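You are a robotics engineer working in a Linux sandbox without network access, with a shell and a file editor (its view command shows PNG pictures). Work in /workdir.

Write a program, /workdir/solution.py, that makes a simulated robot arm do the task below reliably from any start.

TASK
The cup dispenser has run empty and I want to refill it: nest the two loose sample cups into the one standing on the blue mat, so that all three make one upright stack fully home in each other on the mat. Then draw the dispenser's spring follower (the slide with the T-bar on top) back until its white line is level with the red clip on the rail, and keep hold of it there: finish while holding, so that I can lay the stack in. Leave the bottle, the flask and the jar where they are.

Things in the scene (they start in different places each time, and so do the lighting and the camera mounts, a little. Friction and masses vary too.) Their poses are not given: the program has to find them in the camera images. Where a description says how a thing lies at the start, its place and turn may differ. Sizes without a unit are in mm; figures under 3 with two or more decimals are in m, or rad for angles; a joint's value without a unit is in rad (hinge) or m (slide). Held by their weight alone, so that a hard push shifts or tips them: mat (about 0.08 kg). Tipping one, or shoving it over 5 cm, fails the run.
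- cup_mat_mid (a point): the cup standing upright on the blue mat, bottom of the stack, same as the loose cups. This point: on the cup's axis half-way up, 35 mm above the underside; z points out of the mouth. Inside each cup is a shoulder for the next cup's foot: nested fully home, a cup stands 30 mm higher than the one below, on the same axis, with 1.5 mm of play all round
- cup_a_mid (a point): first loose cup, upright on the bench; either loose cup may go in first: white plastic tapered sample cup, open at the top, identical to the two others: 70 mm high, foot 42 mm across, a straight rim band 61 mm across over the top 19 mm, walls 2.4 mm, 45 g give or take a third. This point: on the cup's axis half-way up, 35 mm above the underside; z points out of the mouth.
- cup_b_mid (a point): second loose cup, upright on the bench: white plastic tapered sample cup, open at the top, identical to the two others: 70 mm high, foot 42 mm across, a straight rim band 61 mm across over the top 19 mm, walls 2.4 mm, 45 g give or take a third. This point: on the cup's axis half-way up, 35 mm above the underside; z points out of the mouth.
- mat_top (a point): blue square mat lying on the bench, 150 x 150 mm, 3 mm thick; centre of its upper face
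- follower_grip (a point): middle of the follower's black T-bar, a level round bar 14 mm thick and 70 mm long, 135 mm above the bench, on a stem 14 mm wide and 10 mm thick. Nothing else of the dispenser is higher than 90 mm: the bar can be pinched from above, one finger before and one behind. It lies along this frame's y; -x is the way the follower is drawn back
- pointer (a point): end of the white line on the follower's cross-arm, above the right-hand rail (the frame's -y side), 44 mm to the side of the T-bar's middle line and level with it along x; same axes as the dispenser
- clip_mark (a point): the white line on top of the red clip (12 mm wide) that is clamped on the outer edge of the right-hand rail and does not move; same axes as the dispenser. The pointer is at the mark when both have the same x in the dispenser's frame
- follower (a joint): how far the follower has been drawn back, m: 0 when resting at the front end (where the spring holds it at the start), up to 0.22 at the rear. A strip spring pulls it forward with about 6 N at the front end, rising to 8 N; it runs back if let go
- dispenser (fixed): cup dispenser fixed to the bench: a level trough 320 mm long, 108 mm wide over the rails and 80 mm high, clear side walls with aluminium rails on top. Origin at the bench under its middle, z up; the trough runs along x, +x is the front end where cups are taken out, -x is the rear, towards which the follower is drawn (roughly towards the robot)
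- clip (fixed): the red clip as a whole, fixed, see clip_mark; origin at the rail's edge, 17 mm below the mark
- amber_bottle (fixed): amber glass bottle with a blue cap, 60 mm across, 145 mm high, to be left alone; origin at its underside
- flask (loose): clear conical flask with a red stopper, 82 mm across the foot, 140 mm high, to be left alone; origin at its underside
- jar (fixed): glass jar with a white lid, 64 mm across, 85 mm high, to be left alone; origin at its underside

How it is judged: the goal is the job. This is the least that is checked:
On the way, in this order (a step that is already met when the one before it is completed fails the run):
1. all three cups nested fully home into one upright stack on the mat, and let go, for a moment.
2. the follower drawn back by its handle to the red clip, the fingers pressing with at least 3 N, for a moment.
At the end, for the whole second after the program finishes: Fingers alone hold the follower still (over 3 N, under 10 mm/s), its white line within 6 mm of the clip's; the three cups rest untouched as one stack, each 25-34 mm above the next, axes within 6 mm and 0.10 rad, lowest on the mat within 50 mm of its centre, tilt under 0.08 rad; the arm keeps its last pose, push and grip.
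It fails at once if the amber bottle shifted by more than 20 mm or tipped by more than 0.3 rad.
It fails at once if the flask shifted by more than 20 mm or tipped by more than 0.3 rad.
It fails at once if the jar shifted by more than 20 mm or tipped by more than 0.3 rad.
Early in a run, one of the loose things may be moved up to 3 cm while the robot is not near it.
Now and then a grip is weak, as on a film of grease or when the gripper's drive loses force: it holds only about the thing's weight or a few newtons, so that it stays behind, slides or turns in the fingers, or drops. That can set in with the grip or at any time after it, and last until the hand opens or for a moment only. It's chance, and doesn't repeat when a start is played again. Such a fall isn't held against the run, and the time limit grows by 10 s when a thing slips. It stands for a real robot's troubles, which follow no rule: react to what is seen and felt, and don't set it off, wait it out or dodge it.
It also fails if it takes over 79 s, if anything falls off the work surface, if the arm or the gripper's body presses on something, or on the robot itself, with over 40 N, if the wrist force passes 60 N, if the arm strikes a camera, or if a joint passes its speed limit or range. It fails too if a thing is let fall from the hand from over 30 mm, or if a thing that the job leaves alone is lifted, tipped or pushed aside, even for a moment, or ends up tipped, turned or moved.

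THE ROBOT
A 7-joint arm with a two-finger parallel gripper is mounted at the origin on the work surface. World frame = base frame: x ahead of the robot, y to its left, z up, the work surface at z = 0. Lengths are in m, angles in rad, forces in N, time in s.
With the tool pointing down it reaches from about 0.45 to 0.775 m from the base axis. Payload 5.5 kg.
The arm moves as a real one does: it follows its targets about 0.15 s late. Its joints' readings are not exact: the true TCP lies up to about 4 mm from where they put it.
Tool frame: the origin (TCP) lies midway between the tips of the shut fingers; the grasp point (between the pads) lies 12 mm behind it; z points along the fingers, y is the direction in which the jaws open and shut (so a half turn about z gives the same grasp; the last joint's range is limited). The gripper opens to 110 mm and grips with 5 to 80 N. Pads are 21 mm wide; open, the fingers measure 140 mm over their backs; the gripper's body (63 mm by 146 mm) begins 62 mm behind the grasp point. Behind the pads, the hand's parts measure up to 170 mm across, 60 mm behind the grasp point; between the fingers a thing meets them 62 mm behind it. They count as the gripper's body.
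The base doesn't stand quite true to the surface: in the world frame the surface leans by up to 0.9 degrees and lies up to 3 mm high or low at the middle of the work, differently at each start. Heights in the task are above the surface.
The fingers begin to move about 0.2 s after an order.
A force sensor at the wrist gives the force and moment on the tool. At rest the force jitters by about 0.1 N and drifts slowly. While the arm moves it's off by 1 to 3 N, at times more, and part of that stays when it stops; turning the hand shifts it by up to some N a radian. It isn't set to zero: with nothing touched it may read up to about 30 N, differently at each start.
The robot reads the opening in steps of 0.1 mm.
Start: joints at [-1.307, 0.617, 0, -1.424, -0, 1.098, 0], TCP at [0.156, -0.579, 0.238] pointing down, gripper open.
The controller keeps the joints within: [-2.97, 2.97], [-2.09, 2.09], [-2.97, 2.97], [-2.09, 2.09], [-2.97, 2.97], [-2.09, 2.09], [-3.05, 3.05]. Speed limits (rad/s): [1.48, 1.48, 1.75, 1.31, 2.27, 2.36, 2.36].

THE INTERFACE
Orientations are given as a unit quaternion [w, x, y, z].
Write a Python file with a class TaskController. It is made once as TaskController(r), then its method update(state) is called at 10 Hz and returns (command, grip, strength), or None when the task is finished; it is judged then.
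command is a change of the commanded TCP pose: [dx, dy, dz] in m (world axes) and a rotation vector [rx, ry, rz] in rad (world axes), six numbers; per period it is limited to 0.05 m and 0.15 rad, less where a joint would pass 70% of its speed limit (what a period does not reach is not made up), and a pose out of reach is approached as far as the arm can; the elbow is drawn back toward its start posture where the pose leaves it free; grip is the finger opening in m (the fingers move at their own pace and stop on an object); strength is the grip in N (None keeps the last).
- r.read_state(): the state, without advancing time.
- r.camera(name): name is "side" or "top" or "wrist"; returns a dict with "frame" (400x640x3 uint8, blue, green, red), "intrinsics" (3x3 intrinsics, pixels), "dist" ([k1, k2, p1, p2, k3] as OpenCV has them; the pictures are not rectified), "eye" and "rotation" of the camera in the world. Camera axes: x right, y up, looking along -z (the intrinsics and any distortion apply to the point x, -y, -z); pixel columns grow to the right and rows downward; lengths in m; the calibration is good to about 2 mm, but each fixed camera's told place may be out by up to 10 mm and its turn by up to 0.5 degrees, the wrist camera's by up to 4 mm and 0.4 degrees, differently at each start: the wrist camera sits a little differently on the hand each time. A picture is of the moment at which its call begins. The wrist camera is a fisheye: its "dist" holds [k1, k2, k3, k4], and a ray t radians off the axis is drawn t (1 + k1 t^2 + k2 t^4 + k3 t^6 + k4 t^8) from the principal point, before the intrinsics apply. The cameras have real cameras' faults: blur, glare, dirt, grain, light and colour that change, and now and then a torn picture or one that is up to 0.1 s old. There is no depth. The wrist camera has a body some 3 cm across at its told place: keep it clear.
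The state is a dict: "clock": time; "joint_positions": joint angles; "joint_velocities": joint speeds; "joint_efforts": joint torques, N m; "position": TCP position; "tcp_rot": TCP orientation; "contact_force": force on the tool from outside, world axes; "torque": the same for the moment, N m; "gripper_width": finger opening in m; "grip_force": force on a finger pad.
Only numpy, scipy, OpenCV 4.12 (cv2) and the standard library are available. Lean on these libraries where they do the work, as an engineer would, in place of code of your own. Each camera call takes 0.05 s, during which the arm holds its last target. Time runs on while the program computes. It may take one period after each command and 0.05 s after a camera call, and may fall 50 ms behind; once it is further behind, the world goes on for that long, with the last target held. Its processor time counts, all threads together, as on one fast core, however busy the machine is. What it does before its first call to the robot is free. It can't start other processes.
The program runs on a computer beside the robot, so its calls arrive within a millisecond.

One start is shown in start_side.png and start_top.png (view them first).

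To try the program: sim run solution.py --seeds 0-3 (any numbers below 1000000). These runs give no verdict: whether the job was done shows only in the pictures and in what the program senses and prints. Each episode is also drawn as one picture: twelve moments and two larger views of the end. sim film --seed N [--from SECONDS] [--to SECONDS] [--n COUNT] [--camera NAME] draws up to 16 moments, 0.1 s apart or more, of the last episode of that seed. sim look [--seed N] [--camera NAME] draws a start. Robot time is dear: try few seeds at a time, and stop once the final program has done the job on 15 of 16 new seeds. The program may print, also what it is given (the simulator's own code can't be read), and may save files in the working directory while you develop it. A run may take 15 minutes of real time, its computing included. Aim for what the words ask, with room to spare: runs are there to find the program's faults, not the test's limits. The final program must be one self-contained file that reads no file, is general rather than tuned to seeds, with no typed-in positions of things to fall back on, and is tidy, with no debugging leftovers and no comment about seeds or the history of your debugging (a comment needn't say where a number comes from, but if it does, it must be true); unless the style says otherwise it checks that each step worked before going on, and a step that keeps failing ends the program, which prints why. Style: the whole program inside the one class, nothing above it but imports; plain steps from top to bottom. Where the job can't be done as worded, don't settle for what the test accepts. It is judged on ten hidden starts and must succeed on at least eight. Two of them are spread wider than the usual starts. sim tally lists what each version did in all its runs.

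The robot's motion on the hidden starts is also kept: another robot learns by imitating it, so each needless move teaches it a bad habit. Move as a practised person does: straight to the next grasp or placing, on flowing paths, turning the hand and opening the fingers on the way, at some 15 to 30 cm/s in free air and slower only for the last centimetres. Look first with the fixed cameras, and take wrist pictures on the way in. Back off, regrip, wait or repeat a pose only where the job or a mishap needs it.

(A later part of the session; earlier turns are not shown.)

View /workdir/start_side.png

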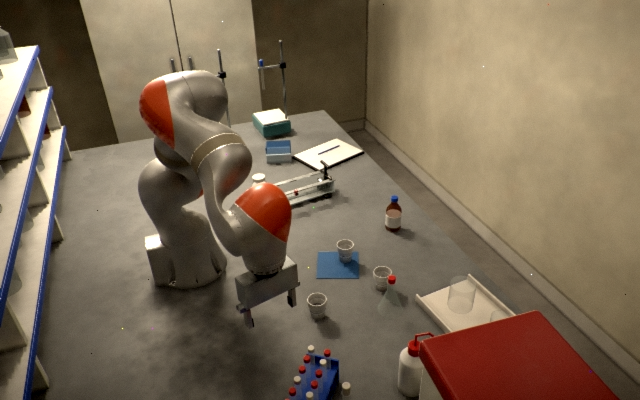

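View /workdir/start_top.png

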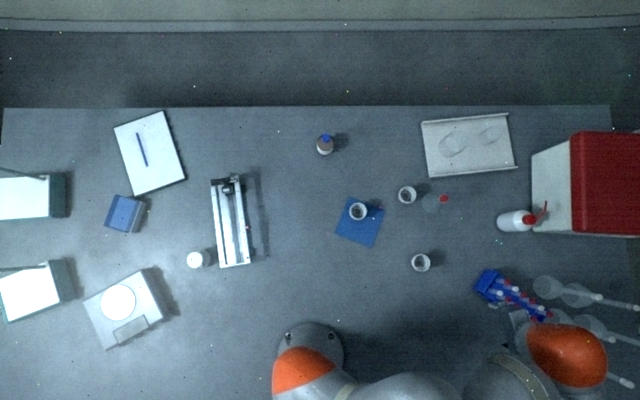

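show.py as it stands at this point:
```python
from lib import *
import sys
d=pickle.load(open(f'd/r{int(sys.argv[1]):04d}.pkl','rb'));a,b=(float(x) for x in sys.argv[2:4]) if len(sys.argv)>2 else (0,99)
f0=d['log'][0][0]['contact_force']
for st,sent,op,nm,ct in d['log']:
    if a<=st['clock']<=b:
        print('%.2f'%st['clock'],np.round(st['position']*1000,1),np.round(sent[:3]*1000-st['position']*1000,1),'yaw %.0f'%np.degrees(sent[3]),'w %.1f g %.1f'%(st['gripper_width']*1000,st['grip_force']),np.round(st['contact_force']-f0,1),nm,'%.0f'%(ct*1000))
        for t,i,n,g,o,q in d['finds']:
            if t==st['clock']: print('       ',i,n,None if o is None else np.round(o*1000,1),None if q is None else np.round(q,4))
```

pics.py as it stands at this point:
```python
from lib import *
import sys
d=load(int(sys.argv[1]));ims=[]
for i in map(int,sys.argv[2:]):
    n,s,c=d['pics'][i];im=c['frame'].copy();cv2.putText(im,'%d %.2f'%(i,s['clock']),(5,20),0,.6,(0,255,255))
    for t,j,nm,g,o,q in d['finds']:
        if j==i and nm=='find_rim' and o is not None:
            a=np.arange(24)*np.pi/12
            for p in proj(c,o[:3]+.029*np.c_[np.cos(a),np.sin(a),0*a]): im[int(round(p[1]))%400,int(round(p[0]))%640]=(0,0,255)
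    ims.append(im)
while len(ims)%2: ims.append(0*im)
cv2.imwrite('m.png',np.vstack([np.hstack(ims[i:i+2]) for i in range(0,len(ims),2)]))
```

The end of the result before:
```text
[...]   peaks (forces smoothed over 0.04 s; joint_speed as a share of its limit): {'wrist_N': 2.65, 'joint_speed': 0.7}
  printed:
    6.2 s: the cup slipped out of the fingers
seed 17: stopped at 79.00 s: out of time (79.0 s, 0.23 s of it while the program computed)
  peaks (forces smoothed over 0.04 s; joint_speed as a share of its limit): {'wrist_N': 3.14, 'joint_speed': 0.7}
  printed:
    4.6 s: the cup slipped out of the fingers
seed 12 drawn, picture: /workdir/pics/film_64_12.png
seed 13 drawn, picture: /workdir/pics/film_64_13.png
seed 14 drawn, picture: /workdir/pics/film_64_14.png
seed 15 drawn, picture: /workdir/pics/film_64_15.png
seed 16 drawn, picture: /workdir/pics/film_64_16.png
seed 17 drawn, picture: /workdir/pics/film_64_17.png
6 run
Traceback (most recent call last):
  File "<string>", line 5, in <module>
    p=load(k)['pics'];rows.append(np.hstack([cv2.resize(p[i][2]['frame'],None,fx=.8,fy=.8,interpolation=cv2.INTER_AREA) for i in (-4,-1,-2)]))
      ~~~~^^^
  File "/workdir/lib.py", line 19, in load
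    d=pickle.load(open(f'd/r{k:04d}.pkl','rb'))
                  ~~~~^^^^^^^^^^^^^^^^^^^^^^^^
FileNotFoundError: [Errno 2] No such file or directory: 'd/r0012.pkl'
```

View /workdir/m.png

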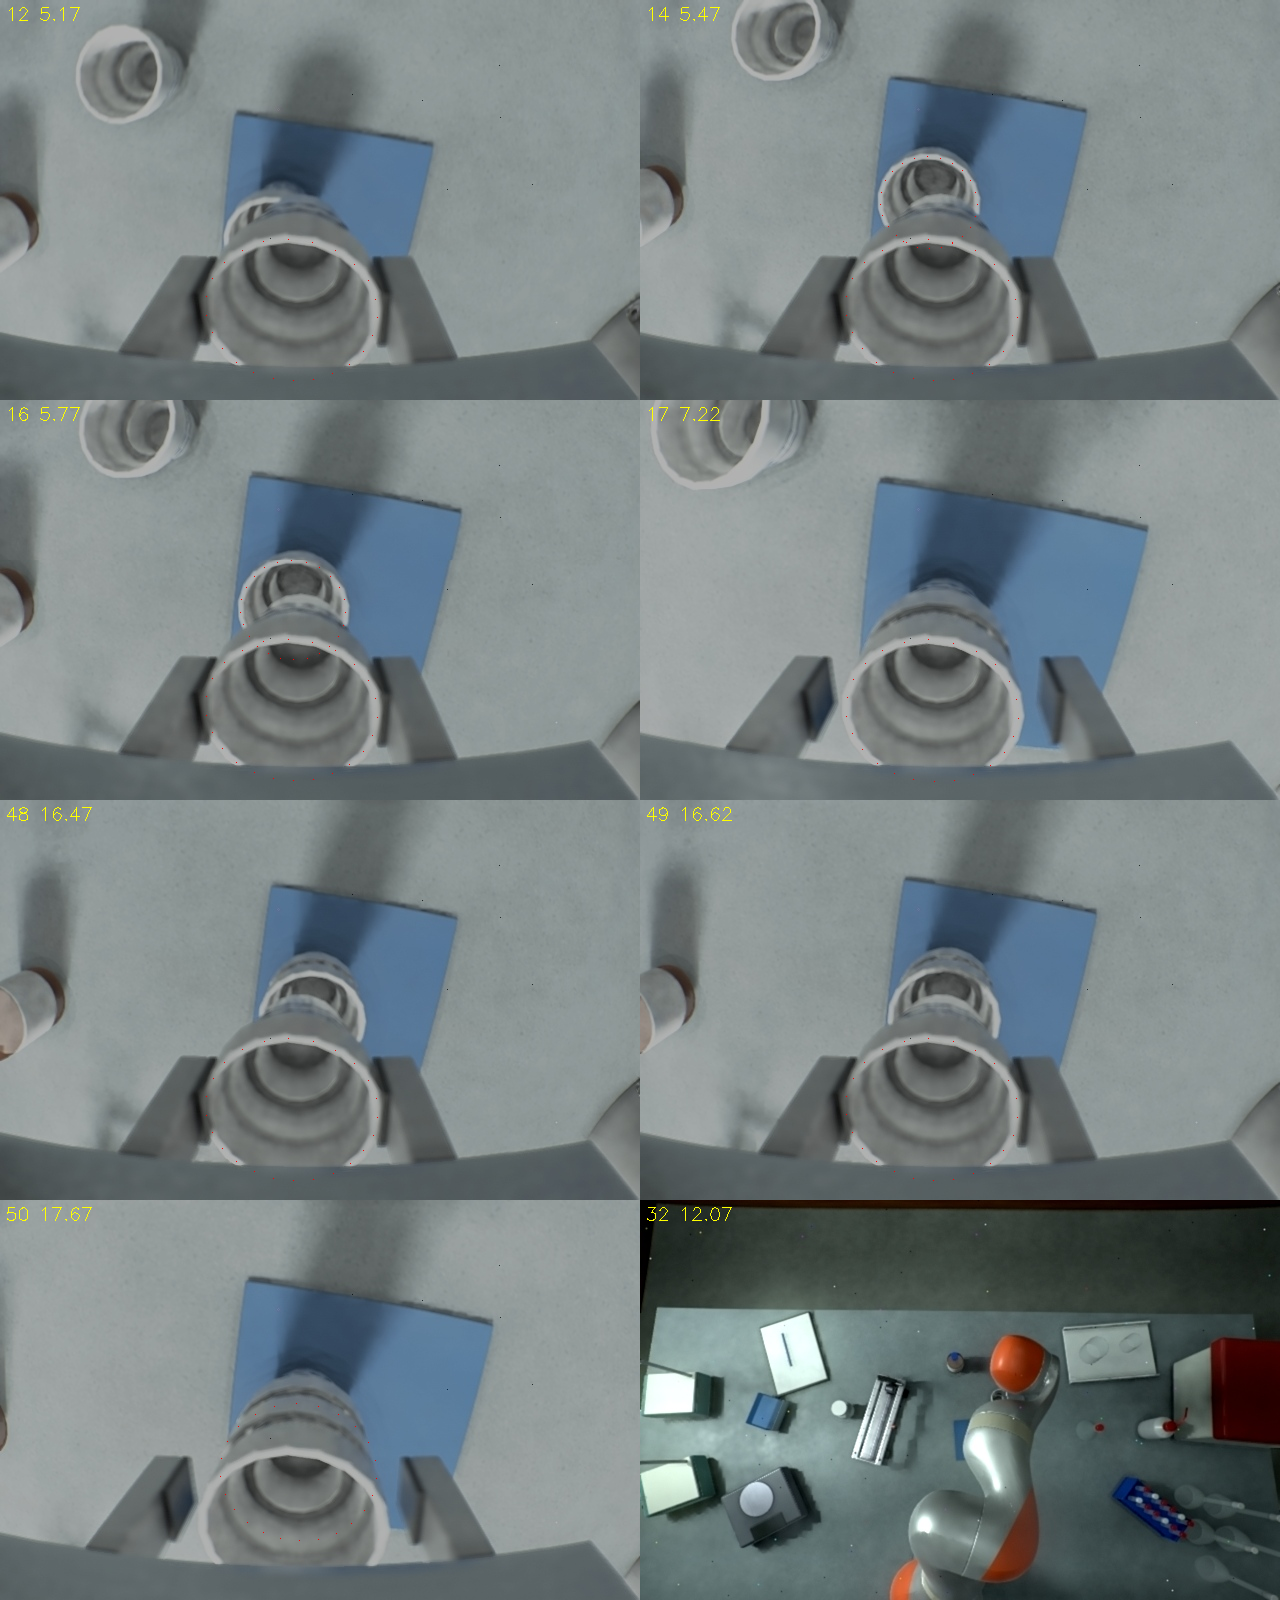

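```bash
cd /workdir; python3 show.py 5 0 20 | cut -c1-150; python3 show.py 9 6.3 7.2;  python3 show.py 8 5 16 | grep -v travel; python3 pics.py 5 12 14 16 20; cp m.png m5.png; env | grep -i thread
```

```bash
cd /workdir; for k in 12 13 14 15 16 17; do sim film --seed $k --from 6.5 --to 9 --n 2 --camera side; done; python3 -c "
import cv2,numpy as np,glob
ims=[cv2.imread(glob.glob(f'pics/part_*_{k}.png')[0]) for k in range(12,18)];print(ims[0].shape)
cv2.imwrite('m.png',np.vstack([np.hstack(ims[i:i+2]) for i in (0,2,4)]) if ims[0].shape[1]<900 else np.vstack(ims))"
```

View /workdir/m5.png

View /workdir/m.png

```text
0.00 [ 156.5 -579.3  237.5] [ 4.6  4.3 -1.7] yaw 105 w 110.5 g 0.0 [0. 0. 0.] pick/travel/move 3309
1.76 [ 156.9 -578.8  237.3] [13.2 12.5 -4.9] yaw 105 w 110.5 g 0.0 [-1.3 -1.1  0.9] pick/travel/move 1
1.86 [ 160.2 -575.7  236. ] [23.7 22.3 -8.7] yaw 105 w 110.5 g 0.0 [-1.  -0.9  0.3] pick/travel/move 1
1.96 [ 167.7 -568.8  233.3] [ 34.4  32.6 -12.8] yaw 105 w 92.6 g 0.0 [-1.7 -1.4  1.6] pick/travel/move 0
2.06 [ 179.6 -557.8  228.9] [ 40.7  38.8 -15.2] yaw 105 w 88.6 g 0.0 [ 0.4 -1.   1.8] pick/travel/move 0
2.16 [ 195.7 -542.9  223. ] [ 43.   41.1 -16.1] yaw 105 w 88.1 g 0.0 [ 0.2 -0.5  1.4] pick/travel/move 1
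2.26 [ 213.4 -526.4  216.4] [ 43.5  41.8 -16.3] yaw 105 w 88.1 g 0.0 [-1.2 -1.  -0.2] pick/travel/move 0
2.36 [ 231.5 -509.3  209.7] [ 43.6  42.  -16.4] yaw 105 w 88.1 g 0.0 [-2.  -0.3  0.7] pick/travel/move 0
2.46 [ 249.7 -492.2  202.9] [ 43.7  42.1 -16.4] yaw 105 w 88.1 g 0.0 [-1.6 -1.6  1.2] pick/travel/move 0
2.56 [ 267.9 -475.   196.1] [ 43.7  42.1 -16.4] yaw 105 w 88.1 g 0.0 [ 1.5 -1.5 -0.4] pick/travel/move 0
2.66 [ 286.2 -457.8  189.3] [ 43.7  42.1 -16.4] yaw 105 w 88.1 g 0.0 [0.4 0.7 0.6] pick/travel/move 0
2.76 [ 304.4 -440.5  182.5] [ 43.7  42.1 -16.4] yaw 105 w 88.1 g 0.0 [ 0.8 -0.5 -0.6] pick/travel/move 0
2.86 [ 322.7 -423.3  175.7] [ 43.7  42.1 -16.4] yaw 105 w 88.1 g 0.0 [-1.2  0.1 -0.4] pick/travel/move 300
        1 find_rim None [  0.6833  71.     144.       0.0016  -0.0041]
3.01 [ 345.3 -401.8  167.3] [ 38.5  34.8 -15.7] yaw 105 w 88.1 g 0.0 [-0.3 -2.4  0.6] pick/travel/move 55
        2 find_rim [ 408.6 -349.8   64.7] [  0.7797 111.     144.       0.0015  -0.0053]
3.16 [ 364.  -384.2  160.2] [ 32.7  27.3 -18.8] yaw 105 w 88.1 g 0.0 [-1.  -3.1  1.7] pick/line_up/move 62
        3 find_rim [ 408.9 -349.3   64. ] [  0.9849 135.     144.       0.0015  -0.0007]
3.31 [ 381.1 -369.6  152.4] [ 23.8  18.5 -23.8] yaw 105 w 88.1 g 0.0 [-1.1 -0.7  3. ] pick/line_up/move 75
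        4 find_rim [ 408.8 -349.2   64.2] [  0.9996 130.     144.       0.0014  -0.0002]
3.46 [ 394.4 -359.   142.4] [ 14.3   9.4 -29.1] yaw 105 w 88.1 g 0.0 [-2.3 -0.6  1. ] pick/line_up/move 117
        5 find_rim None [  0.7302  57.     144.       0.0017  -0.0032]
3.61 [ 403.3 -352.5  129.9] [  5.5   3.1 -30.2] yaw 105 w 88.1 g 0.0 [-0.6  1.1  1.3] pick/line_up/move 32
        6 find_rim [ 427.8 -362.9   64.4] [  0.9971 127.     144.       0.0013   0.0001]
3.76 [ 407.7 -350.1  115.4] [  2.8  -0.5 -28.8] yaw 105 w 88.1 g 0.0 [ 0.7 -0.4  0.6] pick/lower/move 29
        7 find_rim [ 427.8 -362.9   64.6] [  0.9948 128.     144.       0.0013   0.0004]
3.91 [ 408.8 -349.7  101.5] [  5.1  -3.3 -27.5] yaw 105 w 88.1 g 0.0 [-0.   0.6 -0.1] pick/lower/move 0
4.01 [ 410.3 -350.6   91.1] [  8.4  -5.9 -28.1] yaw 105 w 88.1 g 0.0 [1.2 0.4 0. ] pick/lower/move 0
4.11 [ 413.1 -352.5   79.3] [ 10.4  -7.4 -26.5] yaw 105 w 88.1 g 0.0 [-1.1  0.9  0.1] pick/lower 5
4.21 [ 417.1 -355.3   68. ] [  9.4  -6.7 -21.7] yaw 105 w 88.1 g 0.0 [ 0.8 -0.1  0.8] pick/lower 0
4.31 [ 421.4 -358.4   57.7] [  6.4  -4.6 -14.2] yaw 105 w 88.1 g 0.0 [-0.6 -0.1  0.4] pick/lower 0
4.41 [ 424.8 -360.8   50.1] [ 3.  -2.1 -6.6] yaw 105 w 88.1 g 0.0 [1.1 0.2 0.1] pick/close_fingers 125
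4.56 [ 427.2 -362.5   44.7] [ 0.6 -0.5 -1.2] yaw 105 w 88.1 g 0.0 [ 0.2  0.  -0.5] pick/close_fingers 0
4.66 [ 427.6 -362.8   43.8] [ 0.2 -0.1 -0.3] yaw 105 w 88.1 g 0.0 [ 0.4 -0.1  0.1] pick/close_fingers 0
4.76 [ 427.7 -362.9   43.6] [ 0.  -0.  -0.1] yaw 105 w 62.0 g 1.1 [-0.1  0.7  1. ] pick/close_fingers 0
4.86 [ 427.8 -362.9   43.6] [ 0.   0.  -0.1] yaw 105 w 60.1 g 10.0 [-0.2  0.4  2.9] pick/close_fingers 0
4.96 [ 427.8 -363.    43.6] [-0.   0.   4.2] yaw 105 w 60.1 g 10.0 [-0.4  0.1  2.9] nest/travel/move 4
5.06 [ 427.7 -362.9   44. ] [ 0.1 -0.  12.3] yaw 105 w 60.1 g 10.0 [ 0.1  0.4 -1.1] nest/travel/move 0
5.16 [ 427.7 -362.9   47. ] [ 0.1 -0.1 22. ] yaw 105 w 60.1 g 10.0 [ 1.5  0.  -0.9] nest/travel/move 0
5.26 [ 427.7 -362.9   53.9] [ 0.1 -0.1 32.1] yaw 105 w 60.1 g 10.0 [ 0.8 -0.1 -1.6] nest/travel/move 0
5.36 [ 427.7 -362.9   64.9] [ 0.  -0.  38.1] yaw 105 w 60.1 g 10.0 [ 0.1  1.4 -2.5] nest/travel/move 0
5.46 [ 427.8 -363.    79.7] [-0.   0.1 40.3] yaw 105 w 60.1 g 10.0 [ 0.4  1.4 -2.8] nest/travel/move 0
5.56 [ 427.9 -363.1   96.1] [-0.1  0.1 40.9] yaw 105 w 60.1 g 10.0 [ 1.4 -0.3 -1.5] nest/travel/move 1
5.66 [ 427.9 -363.1  112.9] [-0.1  0.1 37.1] yaw 105 w 60.1 g 10.0 [-0.9 -0.6 -1.5] nest/travel/move 0
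5.76 [ 428.  -363.1  129.4] [ 2.1  6.3 29.4] yaw 105 w 60.1 g 10.0 [-0.3  0.6  0.1] nest/travel/move 0
5.86 [ 428.2 -362.5  143.5] [ 6.4 17.8 19.9] yaw 105 w 60.1 g 10.0 [-0.3 -1.8  1.9] nest/travel/move 0
5.96 [ 429.8 -358.   153.9] [11.6 31.6  9.9] yaw 105 w 60.1 g 10.0 [-1.1 -1.8  1.5] nest/travel/move 0
6.06 [ 433.5 -348.2  160.2] [17.  46.1  3.8] yaw 105 w 60.1 g 10.0 [-0.5 -2.1  0.7] nest/travel/move 0
6.16 [ 439.5 -332.4  162.8] [20.1 54.7  1.5] yaw 105 w 60.1 g 10.0 [ 0.1 -1.3  0.3] nest/travel/move 0
6.26 [ 447.6 -311.2  163.7] [21.2 57.8  0.8] yaw 105 w 60.1 g 10.0 [-0.6 -0.  -0.8] nest/travel/move 0
6.36 [ 456.5 -287.7  164.1] [21.4 58.7  0.6] yaw 105 w 60.1 g 10.0 [ 1.  -0.4 -1.8] nest/travel/move 1
6.46 [ 465.5 -263.6  164.4] [21.4 59.   0.5] yaw 105 w 60.1 g 10.0 [ 0.7 -1.  -1.8] nest/travel/move 1
6.56 [ 474.6 -239.3  164.6] [21.5 59.1  0.5] yaw 105 w 60.1 g 10.0 [ 0.9 -2.3 -1.6] nest/travel/move 1
6.66 [ 483.7 -215.   164.8] [21.4 59.1  0.5] yaw 105 w 60.1 g 10.0 [3.2 0.6 1.1] nest/travel/move 1
6.76 [ 492.7 -190.7  165. ] [21.5 59.1  0.5] yaw 105 w 60.1 g 10.0 [-1.1 -3.  -1.1] nest/travel/move 0
6.86 [ 501.8 -166.4  165.2] [21.5 59.2  0.5] yaw 105 w 60.1 g 10.0 [ 1.1  1.8 -2.9] nest/travel/move 0
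6.96 [ 510.9 -142.   165.4] [21.5 59.2  0.5] yaw 105 w 60.1 g 10.0 [ 0.5 -0.3 -2.5] nest/travel/move 0
7.06 [ 520.  -117.7  165.7] [21.5 59.1  0.5] yaw 105 w 60.1 g 10.0 [-0.4  0.4  0.8] nest/travel/move 1
7.16 [529.1 -93.4 165.9] [19.1 52.9 -3.8] yaw 105 w 60.1 g 10.0 [-1.9  0.1  0.4] nest/line_up/move 1
7.26 [538.  -69.7 165.6] [ 14.8  41.3 -11.9] yaw 105 w 60.1 g 10.0 [ 0.9 -0.8  0.9] nest/line_up/move 0
7.36 [545.3 -49.8 162.7] [  9.7  27.3 -19. ] yaw 105 w 60.1 g 10.0 [0.6 1.7 1.4] nest/line_up/move 135
        9 find_rim None [  0.5597  44.     102.       0.0014   0.0015]
        9 find_rim None None
7.51 [551.7 -31.8 154.6] [  3.3   9.3 -20.8] yaw 105 w 60.1 g 10.0 [0.8 0.7 0.7] nest/line_up 54
        10 find_rim None [  0.5499  43.     101.       0.0015   0.0013]
        10 find_rim None None
7.66 [554.4 -24.2 145. ] [  0.6   1.7 -17. ] yaw 105 w 60.1 g 10.0 [0.  0.9 0.2] nest/line_up 43
        11 find_rim None [  0.553   44.     102.       0.0016   0.0012]
        11 find_rim None None
7.81 [554.9 -22.7 135.5] [ 0.1  0.2 -9. ] yaw 105 w 60.1 g 10.0 [ 0.1  0.2 -0.2] nest/line_up 44
        12 find_rim None [  0.5558  44.     102.       0.0016   0.0011]
        12 find_rim None None
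7.96 [554.9 -22.6 129.3] [ 0.1  0.1 -2.8] yaw 105 w 60.1 g 10.0 [-0.1  0.  -1.1] nest/line_up 71
        13 find_rim None [  0.5514  42.     102.       0.0016   0.0007]
        13 find_rim None None
8.11 [555.  -22.5 127. ] [ 0.  -0.  -0.5] yaw 105 w 60.1 g 10.0 [ 0.5 -0.2 -0.7] nest/line_up 49
        14 find_rim None [  0.5636  44.     102.       0.0017   0.0008]
        14 find_rim None None
8.26 [555.  -22.5 126.6] [ 0.   0.  -0.1] yaw 105 w 60.1 g 10.0 [ 0.1  0.4 -0.3] nest/line_up 159
        15 find_rim None [  0.5595  42.     102.       0.0017   0.0009]
        15 find_rim None None
8.41 [555.  -22.5 126.5] [ 0. -0.  0.] yaw 105 w 60.1 g 10.0 [ 0.1  0.1 -0.6] nest/line_up 31
        16 find_rim None [  0.5627  44.     102.       0.0017   0.0011]
        16 find_rim None None
8.56 [555.  -22.5 126.5] [ 0. -0.  0.] yaw 105 w 60.1 g 10.0 [ 0.   0.2 -0.6] nest/line_up 717
        17 find_rim None [  0.5642  51.     102.       0.0015   0.0029]
        17 find_rim None None
8.71 [555.  -22.5 126.5] [ 0. -0.  0.] yaw 105 w 60.1 g 10.0 [ 0.1  0.1 -0.4] nest/line_up 91
        18 find_rim None [  0.5633  47.     102.       0.0016   0.0019]
        18 find_rim None None
8.86 [555.  -22.5 126.5] [ 0. -0.  0.] yaw 105 w 60.1 g 10.0 [-0.1  0.1 -0.6] nest/line_up 72
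        19 find_rim None [  0.5642  51.     102.       0.0016   0.0018]
        19 find_rim None None
9.01 [555.  -22.5 126.5] [0. 0. 0.] yaw 105 w 60.1 g 10.0 [ 0.1  0.1 -0.6] nest/line_up 56
        20 find_rim None [  0.5656  41.     102.       0.0017   0.0008]
        20 find_rim None None
9.16 [555.  -22.5 126.5] [0. 0. 0.] yaw 105 w 60.1 g 10.0 [-0.1  0.3 -0.4] nest/line_up 95
        21 find_rim None [  0.5606  44.     102.       0.0017   0.0009]
        21 find_rim None None
9.31 [555.  -22.5 126.5] [ 0. -0.  0.] yaw 105 w 60.1 g 10.0 [-0.1  0.2 -0.2]  0
6.35 [ 470.6 -241.8  100.6] [  0.   -0.  -13.3] yaw 130 w 60.1 g 10.0 [-0.5  0.8 -1. ] nest/lower_to_contact 0
6.45 [ 470.6 -241.8   94.2] [ 0.  -0.  -9.5] yaw 130 w 60.1 g 10.0 [-0.3  0.4 -0.7] nest/lower_to_contact 0
6.55 [ 470.6 -241.8   89.5] [ 0.  -0.  -6.8] yaw 130 w 60.1 g 10.0 [ 0.5  1.5 -0.6] nest/lower_to_contact 0
6.65 [ 470.5 -241.8   86.2] [ 0.1 -0.  -5. ] yaw 130 w 60.1 g 10.0 [-0.4  1.5 -0.7] nest/lower_to_contact 0
6.75 [ 470.7 -241.9   84. ] [0. 0. 0.] yaw 130 w 60.1 g 10.0 [-1.1  1.1 17.4] nest/open_fingers 0
6.85 [ 470.9 -242.    82.8] [-0.2  0.1  1.2] yaw 130 w 60.0 g 10.0 [-0.7  0.8 17.4] nest/open_fingers 0
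6.95 [ 470.7 -241.9   83.3] [ 0.  -0.   0.7] yaw 130 w 60.0 g 10.0 [-0.1  0.4 -0.4] nest/open_fingers 0
7.05 [ 470.7 -241.9   83.7] [ 0.  -0.   4.5] yaw 130 w 81.1 g 0.0 [0.  0.6 0.1] find_again/move 21
        13 find_rim None [ 0.5771 45.     99.      0.0014 -0.0008]
7.20 [ 470.7 -241.9   84.4] [ 0.1 -0.  12.4] yaw 130 w 87.8 g 0.0 [ 0.4  0.  -1. ] find_again/move 1
5.03 [ 581.1 -400.2   74.7] [ -0.2  -0.  -21.1] yaw 205 w 88.1 g 0.0 [3.6 0.7 0.3] pick/lower 0
5.13 [ 580.9 -400.2   64.5] [ -0.1  -0.  -12.7] yaw 205 w 88.1 g 0.0 [ 3.3  1.3 -1. ] pick/lower 0
5.23 [ 580.8 -400.2   57.2] [ 0.  -0.1 -5.4] yaw 205 w 88.1 g 0.0 [ 4.1  1.5 -1.1] pick/close_fingers 311
5.38 [ 580.8 -400.2   52.7] [ 0.  -0.1 -0.9] yaw 205 w 88.1 g 0.0 [ 3.7  0.8 -0.8] pick/close_fingers 0
5.48 [ 580.8 -400.2   52. ] [ 0.  -0.  -0.2] yaw 205 w 88.1 g 0.0 [4.  0.9 0.2] pick/close_fingers 0
5.58 [ 580.9 -400.2   51.8] [-0.  -0.  -0.1] yaw 205 w 62.0 g 2.2 [ 6.3 -0.8  0.1] pick/close_fingers 0
7.18 [ 474.6 -290.6  164.1] [-41.6  41.9   3.8] yaw 205 w 61.7 g 10.0 [4.5 1.4 0.5] nest/line_up/move 0
7.28 [ 457.3 -272.8  167.1] [-33.   33.1  -6. ] yaw 205 w 61.7 g 10.0 [ 5.   1.4 -2.1] nest/line_up/move 1
7.38 [ 442.7 -257.9  166.9] [-25.5  21.  -15.7] yaw 205 w 61.7 g 10.0 [ 2.4  2.6 -1.7] nest/line_up/move 55
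        12 find_rim [ 440.6 -256.4  184.6] [  0.6859  57.     106.       0.0016  -0.0033]
        12 find_rim [ 406.7 -240.4   69. ] [ 0.7723 40.     45.      0.0018 -0.0068]
7.53 [ 429.1 -244.8  161. ] [-14.8   6.2 -20.8] yaw 205 w 61.7 g 10.0 [4.5 2.1 2.6] nest/line_up 319
        13 find_rim [ 427.1 -243.3  178.9] [  0.6639  57.     105.       0.0016   0.0001]
        13 find_rim None None
7.68 [ 421.3 -240.5  151.8] [ -9.5   0.3 -17.3] yaw 205 w 61.7 g 10.0 [3.8 1.5 0.8] nest/line_up 71
        14 find_rim [ 419.2 -239.   169.5] [  0.6639  58.     105.       0.0016  -0.0001]
        14 find_rim [ 408.3 -240.    75.4] [ 0.7651 33.     41.      0.0015  0.0064]
7.83 [ 417.3 -240.9  141.7] [-8.4 -0.9 -9.7] yaw 205 w 61.7 g 10.0 [3.9 1.7 0.5] nest/line_up 80
        15 find_rim [ 415.3 -239.4  159.5] [  0.6502  59.     104.       0.0016   0.0001]
        15 find_rim [ 406.7 -240.5   67.9] [ 0.9138 33.     56.      0.0016 -0.0043]
7.98 [ 414.5 -242.3  135.3] [-5.6  0.5 -5.5] yaw 205 w 61.7 g 10.0 [ 4.8  1.8 -0. ] nest/lower_to_contact 0
8.08 [ 412.5 -243.5  132.7] [-3.6  1.6 -7.4] yaw 205 w 61.7 g 10.0 [ 4.   0.9 -0.3] nest/lower_to_contact 0
8.18 [ 411.7 -244.   130.1] [ -3.    2.1 -12.4] yaw 205 w 61.7 g 10.0 [ 3.   0.5 -0. ] nest/lower_to_contact 0
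8.28 [ 411.4 -243.9  126.1] [ -2.7   2.  -17.4] yaw 205 w 61.7 g 10.0 [4.4 1.5 0.1] nest/lower_to_contact 0
8.38 [ 411.3 -243.5  119.7] [ -2.6   1.7 -20. ] yaw 205 w 61.7 g 10.0 [ 3.9  1.4 -0.5] nest/lower_to_contact 2
8.48 [ 411.2 -243.3  111.6] [ -2.5   1.4 -19.3] yaw 205 w 61.7 g 10.0 [ 4.1  1.6 -1.3] nest/lower_to_contact 0
8.58 [ 411.1 -243.2  103.1] [ -2.4   1.3 -16.5] yaw 205 w 61.7 g 10.0 [ 4.2  1.6 -0.2] nest/lower_to_contact 0
8.68 [ 410.6 -243.1   95.4] [ -1.9   1.3 -12.9] yaw 205 w 61.7 g 10.0 [ 4.9  2.1 -0.5] nest/lower_to_contact 0
8.78 [ 410.2 -243.1   89. ] [-1.5  1.2 -9.1] yaw 205 w 61.7 g 10.0 [ 3.8  2.5 -0.7] nest/lower_to_contact 1
8.88 [ 410.  -243.1   84.3] [0. 0. 0.] yaw 205 w 61.7 g 10.0 [ 4.6  2.5 21.9] nest/open_fingers 0
8.98 [ 410.3 -243.2   82. ] [-0.3  0.1  2.3] yaw 205 w 61.7 g 10.0 [ 1.9  4.5 20.5] nest/open_fingers 0
9.08 [ 410.8 -243.6   82.7] [-0.8  0.5  1.5] yaw 205 w 61.7 g 10.0 [4.1 1.5 0. ] nest/open_fingers 0
        16 find_rim [ 409.3 -241.8  104.5] [  0.6761  62.     102.       0.0016   0.0055]
        17 find_rim [ 602.  -306.    74.3] [  0.7047  80.     144.       0.0027   0.0043]
        18 find_rim [ 601.6 -306.4   74.4] [  0.8654  89.     144.       0.002    0.0001]
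10.43 [ 541.5 -290.7  139.5] [ 43.8 -11.9   1.8] yaw 205 w 88.1 g 0.0 [ 2.7  2.3 -0.3] pick/line_up/move 26
        19 find_rim [ 601.7 -306.6   74.7] [  0.8709  98.     144.       0.0017   0.0004]
10.58 [ 564.4 -297.6  141.7] [32.2 -7.6 -7.1] yaw 205 w 88.1 g 0.0 [3.1 1.8 0.8] pick/line_up/move 32
        20 find_rim [ 601.7 -306.7   74.4] [  0.879  109.     144.       0.0017   0.0001]
10.73 [ 582.4 -302.4  140.4] [ 19.3  -3.9 -17.5] yaw 205 w 88.1 g 0.0 [3.9 1.4 1.4] pick/line_up/move 42
        21 find_rim [ 601.7 -306.8   74.1] [  0.9015 105.     144.       0.0016  -0.0003]
10.88 [ 594.5 -305.2  134.4] [  7.2  -1.3 -25.1] yaw 205 w 88.1 g 0.0 [4.  1.8 0.6] pick/line_up/move 30
        22 find_rim [ 601.6 -306.8   73.9] [  0.9187 116.     144.       0.0015  -0.0005]
11.03 [ 600.5 -306.6  123.5] [  1.1  -0.  -27.7] yaw 205 w 88.1 g 0.0 [4.7 1.6 0.4] pick/lower/move 34
        23 find_rim [ 601.5 -306.8   73.4] [  0.8978 118.     144.       0.0015  -0.0008]
11.18 [ 601.8 -307.   110.5] [ -0.1   0.3 -28.2] yaw 205 w 88.1 g 0.0 [3.8 1.2 1.5] pick/lower/move 0
11.28 [ 602.  -307.2   99.8] [ -0.3   0.4 -28.6] yaw 205 w 88.1 g 0.0 [5.4 2.5 2.2] pick/lower/move 0
11.38 [ 601.9 -307.3   87.4] [ -0.3   0.5 -26.5] yaw 205 w 88.1 g 0.0 [ 4.7 -0.6 -0.2] pick/lower 0
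11.48 [ 601.9 -307.3   75.7] [ -0.3   0.6 -20.9] yaw 205 w 88.1 g 0.0 [ 4.8  0.6 -0.6] pick/lower 2
11.58 [ 601.8 -307.3   65.3] [ -0.2   0.5 -12.3] yaw 205 w 88.1 g 0.0 [5.1 1.9 0.2] pick/lower 0
11.68 [ 601.8 -307.3   57.9] [-0.1  0.5 -4.9] yaw 205 w 88.1 g 0.0 [ 4.4  1.2 -0.7] pick/close_fingers 0
11.78 [ 601.8 -307.3   54.2] [-0.1  0.5 -1.2] yaw 205 w 88.1 g 0.0 [4.4 1.1 0. ] pick/close_fingers 0
11.88 [ 601.8 -307.3   52.9] [-0.2  0.5  0. ] yaw 205 w 88.1 g 0.0 [4.3 1.3 0.2] pick/close_fingers 0
11.98 [ 601.8 -307.4   52.6] [-0.2  0.6  0.4] yaw 205 w 62.0 g 0.0 [4.4 1.4 0.2] pick/close_fingers 0
12.08 [ 601.8 -307.4   52.6] [-0.2  0.6  0.4] yaw 205 w 60.0 g 10.0 [3.8 1.8 2.6] pick/close_fingers 1
13.48 [ 469.3 -262.8  185.9] [-45.8  16.2  20.6] yaw 205 w 60.0 g 10.0 [ 3.3  0.  -0.1] nest/line_up/move 1
13.58 [ 448.8 -255.9  196.7] [-35.1  12.6   6.7] yaw 205 w 60.0 g 10.0 [3.9 1.2 0.8] nest/line_up/move 0
13.68 [ 431.8 -250.2  202.7] [-22.6   8.3  -9.7] yaw 205 w 60.0 g 10.0 [3.5 2.  0.9] nest/line_up/move 50
        24 find_rim None [  0.6426  43.     104.       0.002   -0.0026]
        24 find_rim [ 408.  -242.4   99.5] [ 0.7675 38.     47.      0.0017 -0.005 ]
13.83 [ 416.9 -245.   202. ] [ -7.3   2.5 -22.2] yaw 205 w 60.0 g 10.0 [4.8 1.5 1.5] nest/line_up/move 38
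        25 find_rim [ 415.4 -243.1  220.9] [  0.6487  55.     103.       0.0017  -0.0021]
        25 find_rim [ 410.1 -242.7  106.3] [ 0.8991 57.     76.      0.0015  0.0042]
13.98 [ 411.  -243.1  193.2] [ -0.9  -0.1 -22.2] yaw 205 w 60.0 g 10.0 [3.6 1.1 1.3] nest/line_up 83
        26 find_rim None [  0.6526  51.     106.       0.0019  -0.0013]
        26 find_rim [ 410.1 -242.7  106.2] [ 0.8907 55.     78.      0.0015  0.0017]
14.13 [ 410.  -243.1  181.4] [  0.5  -0.7 -17.1] yaw 205 w 60.0 g 10.0 [2.9 1.6 0.1] nest/lower_to_contact 0
14.23 [ 410.2 -243.6  173.9] [  0.9  -0.9 -14.4] yaw 205 w 60.0 g 10.0 [ 4.7  1.1 -0.4] nest/lower_to_contact 0
14.33 [ 410.6 -244.2  167. ] [  0.6  -0.3 -14. ] yaw 205 w 60.0 g 10.0 [ 4.7  1.8 -0. ] nest/lower_to_contact 1
14.43 [ 411.1 -244.7  161.1] [  0.1   0.2 -17.2] yaw 205 w 60.0 g 10.0 [ 4.8  0.9 -0.7] nest/lower_to_contact 0
14.53 [ 411.4 -245.   154.7] [ -0.2   0.5 -19.8] yaw 205 w 60.0 g 10.0 [4.5 1.8 0.7] nest/lower_to_contact 0
14.63 [ 411.5 -245.1  146.8] [ -0.2   0.6 -19.2] yaw 205 w 60.0 g 10.0 [ 4.3  1.2 -0.8] nest/lower_to_contact 0
14.73 [ 411.5 -245.1  138.3] [ -0.2   0.6 -16.4] yaw 205 w 60.0 g 10.0 [ 4.4  1.7 -0.8] nest/lower_to_contact 0
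14.83 [ 411.5 -245.1  130.6] [ -0.2   0.6 -12.9] yaw 205 w 60.0 g 10.0 [ 3.9  1.9 -1.7] nest/lower_to_contact 0
14.93 [ 411.4 -245.1  124.2] [-0.2  0.6 -9. ] yaw 205 w 60.0 g 10.0 [ 4.1  1.2 -1. ] nest/lower_to_contact 0
15.03 [ 411.4 -245.   119.4] [-0.2  0.5 -6.3] yaw 205 w 60.0 g 10.0 [ 4.1  1.3 -0.3] nest/lower_to_contact 0
15.13 [ 411.4 -245.   116.1] [-0.2  0.6 -4.5] yaw 205 w 60.0 g 10.0 [ 4.6  1.8 -0.8] nest/lower_to_contact 2
15.23 [ 411.7 -245.2  114.1] [0. 0. 0.] yaw 205 w 59.8 g 10.0 [ 2.7  2.7 20.7] nest/open_fingers 0
15.33 [ 411.8 -245.3  112.7] [-0.1  0.1  1.4] yaw 205 w 59.8 g 10.0 [ 3.4  2.6 18.4] nest/open_fingers 0
15.43 [ 411.8 -245.5  113. ] [-0.1  0.3  1.1] yaw 205 w 59.8 g 10.0 [ 3.8  1.8 -0.6] nest/open_fingers 1
15.53 [ 411.9 -245.7  113.4] [-0.2  0.5  5. ] yaw 205 w 81.0 g 0.0 [4.2 1.7 0.1] find_again/move 27
        27 find_rim None [ 0.7721 48.     97.      0.0014  0.0057]
15.68 [ 411.9 -245.7  114. ] [-0.2  0.5 12.8] yaw 205 w 87.8 g 0.0 [ 4.6  1.9 -0.5] find_again/move 0
15.78 [ 411.9 -245.7  117.1] [-0.1  0.5 22.5] yaw 205 w 87.9 g 0.0 [ 5.1  0.1 -1.7] find_again/move 0
15.88 [ 411.9 -245.7  124. ] [-0.1  0.5 32.6] yaw 205 w 105.5 g 0.0 [ 5.2  0.2 -0.8] find_again/move 2
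15.98 [ 412.  -245.8  135. ] [-0.2  0.6 38.6] yaw 205 w 109.5 g 0.0 [ 4.1 -0.  -2.7] find_again/move 0
```

```text
picture: /workdir/pics/part_1_12.png
picture: /workdir/pics/part_2_13.png
picture: /workdir/pics/part_3_14.png
picture: /workdir/pics/part_4_15.png
picture: /workdir/pics/part_5_16.png
picture: /workdir/pics/part_6_17.png
(450, 1200, 3)
```

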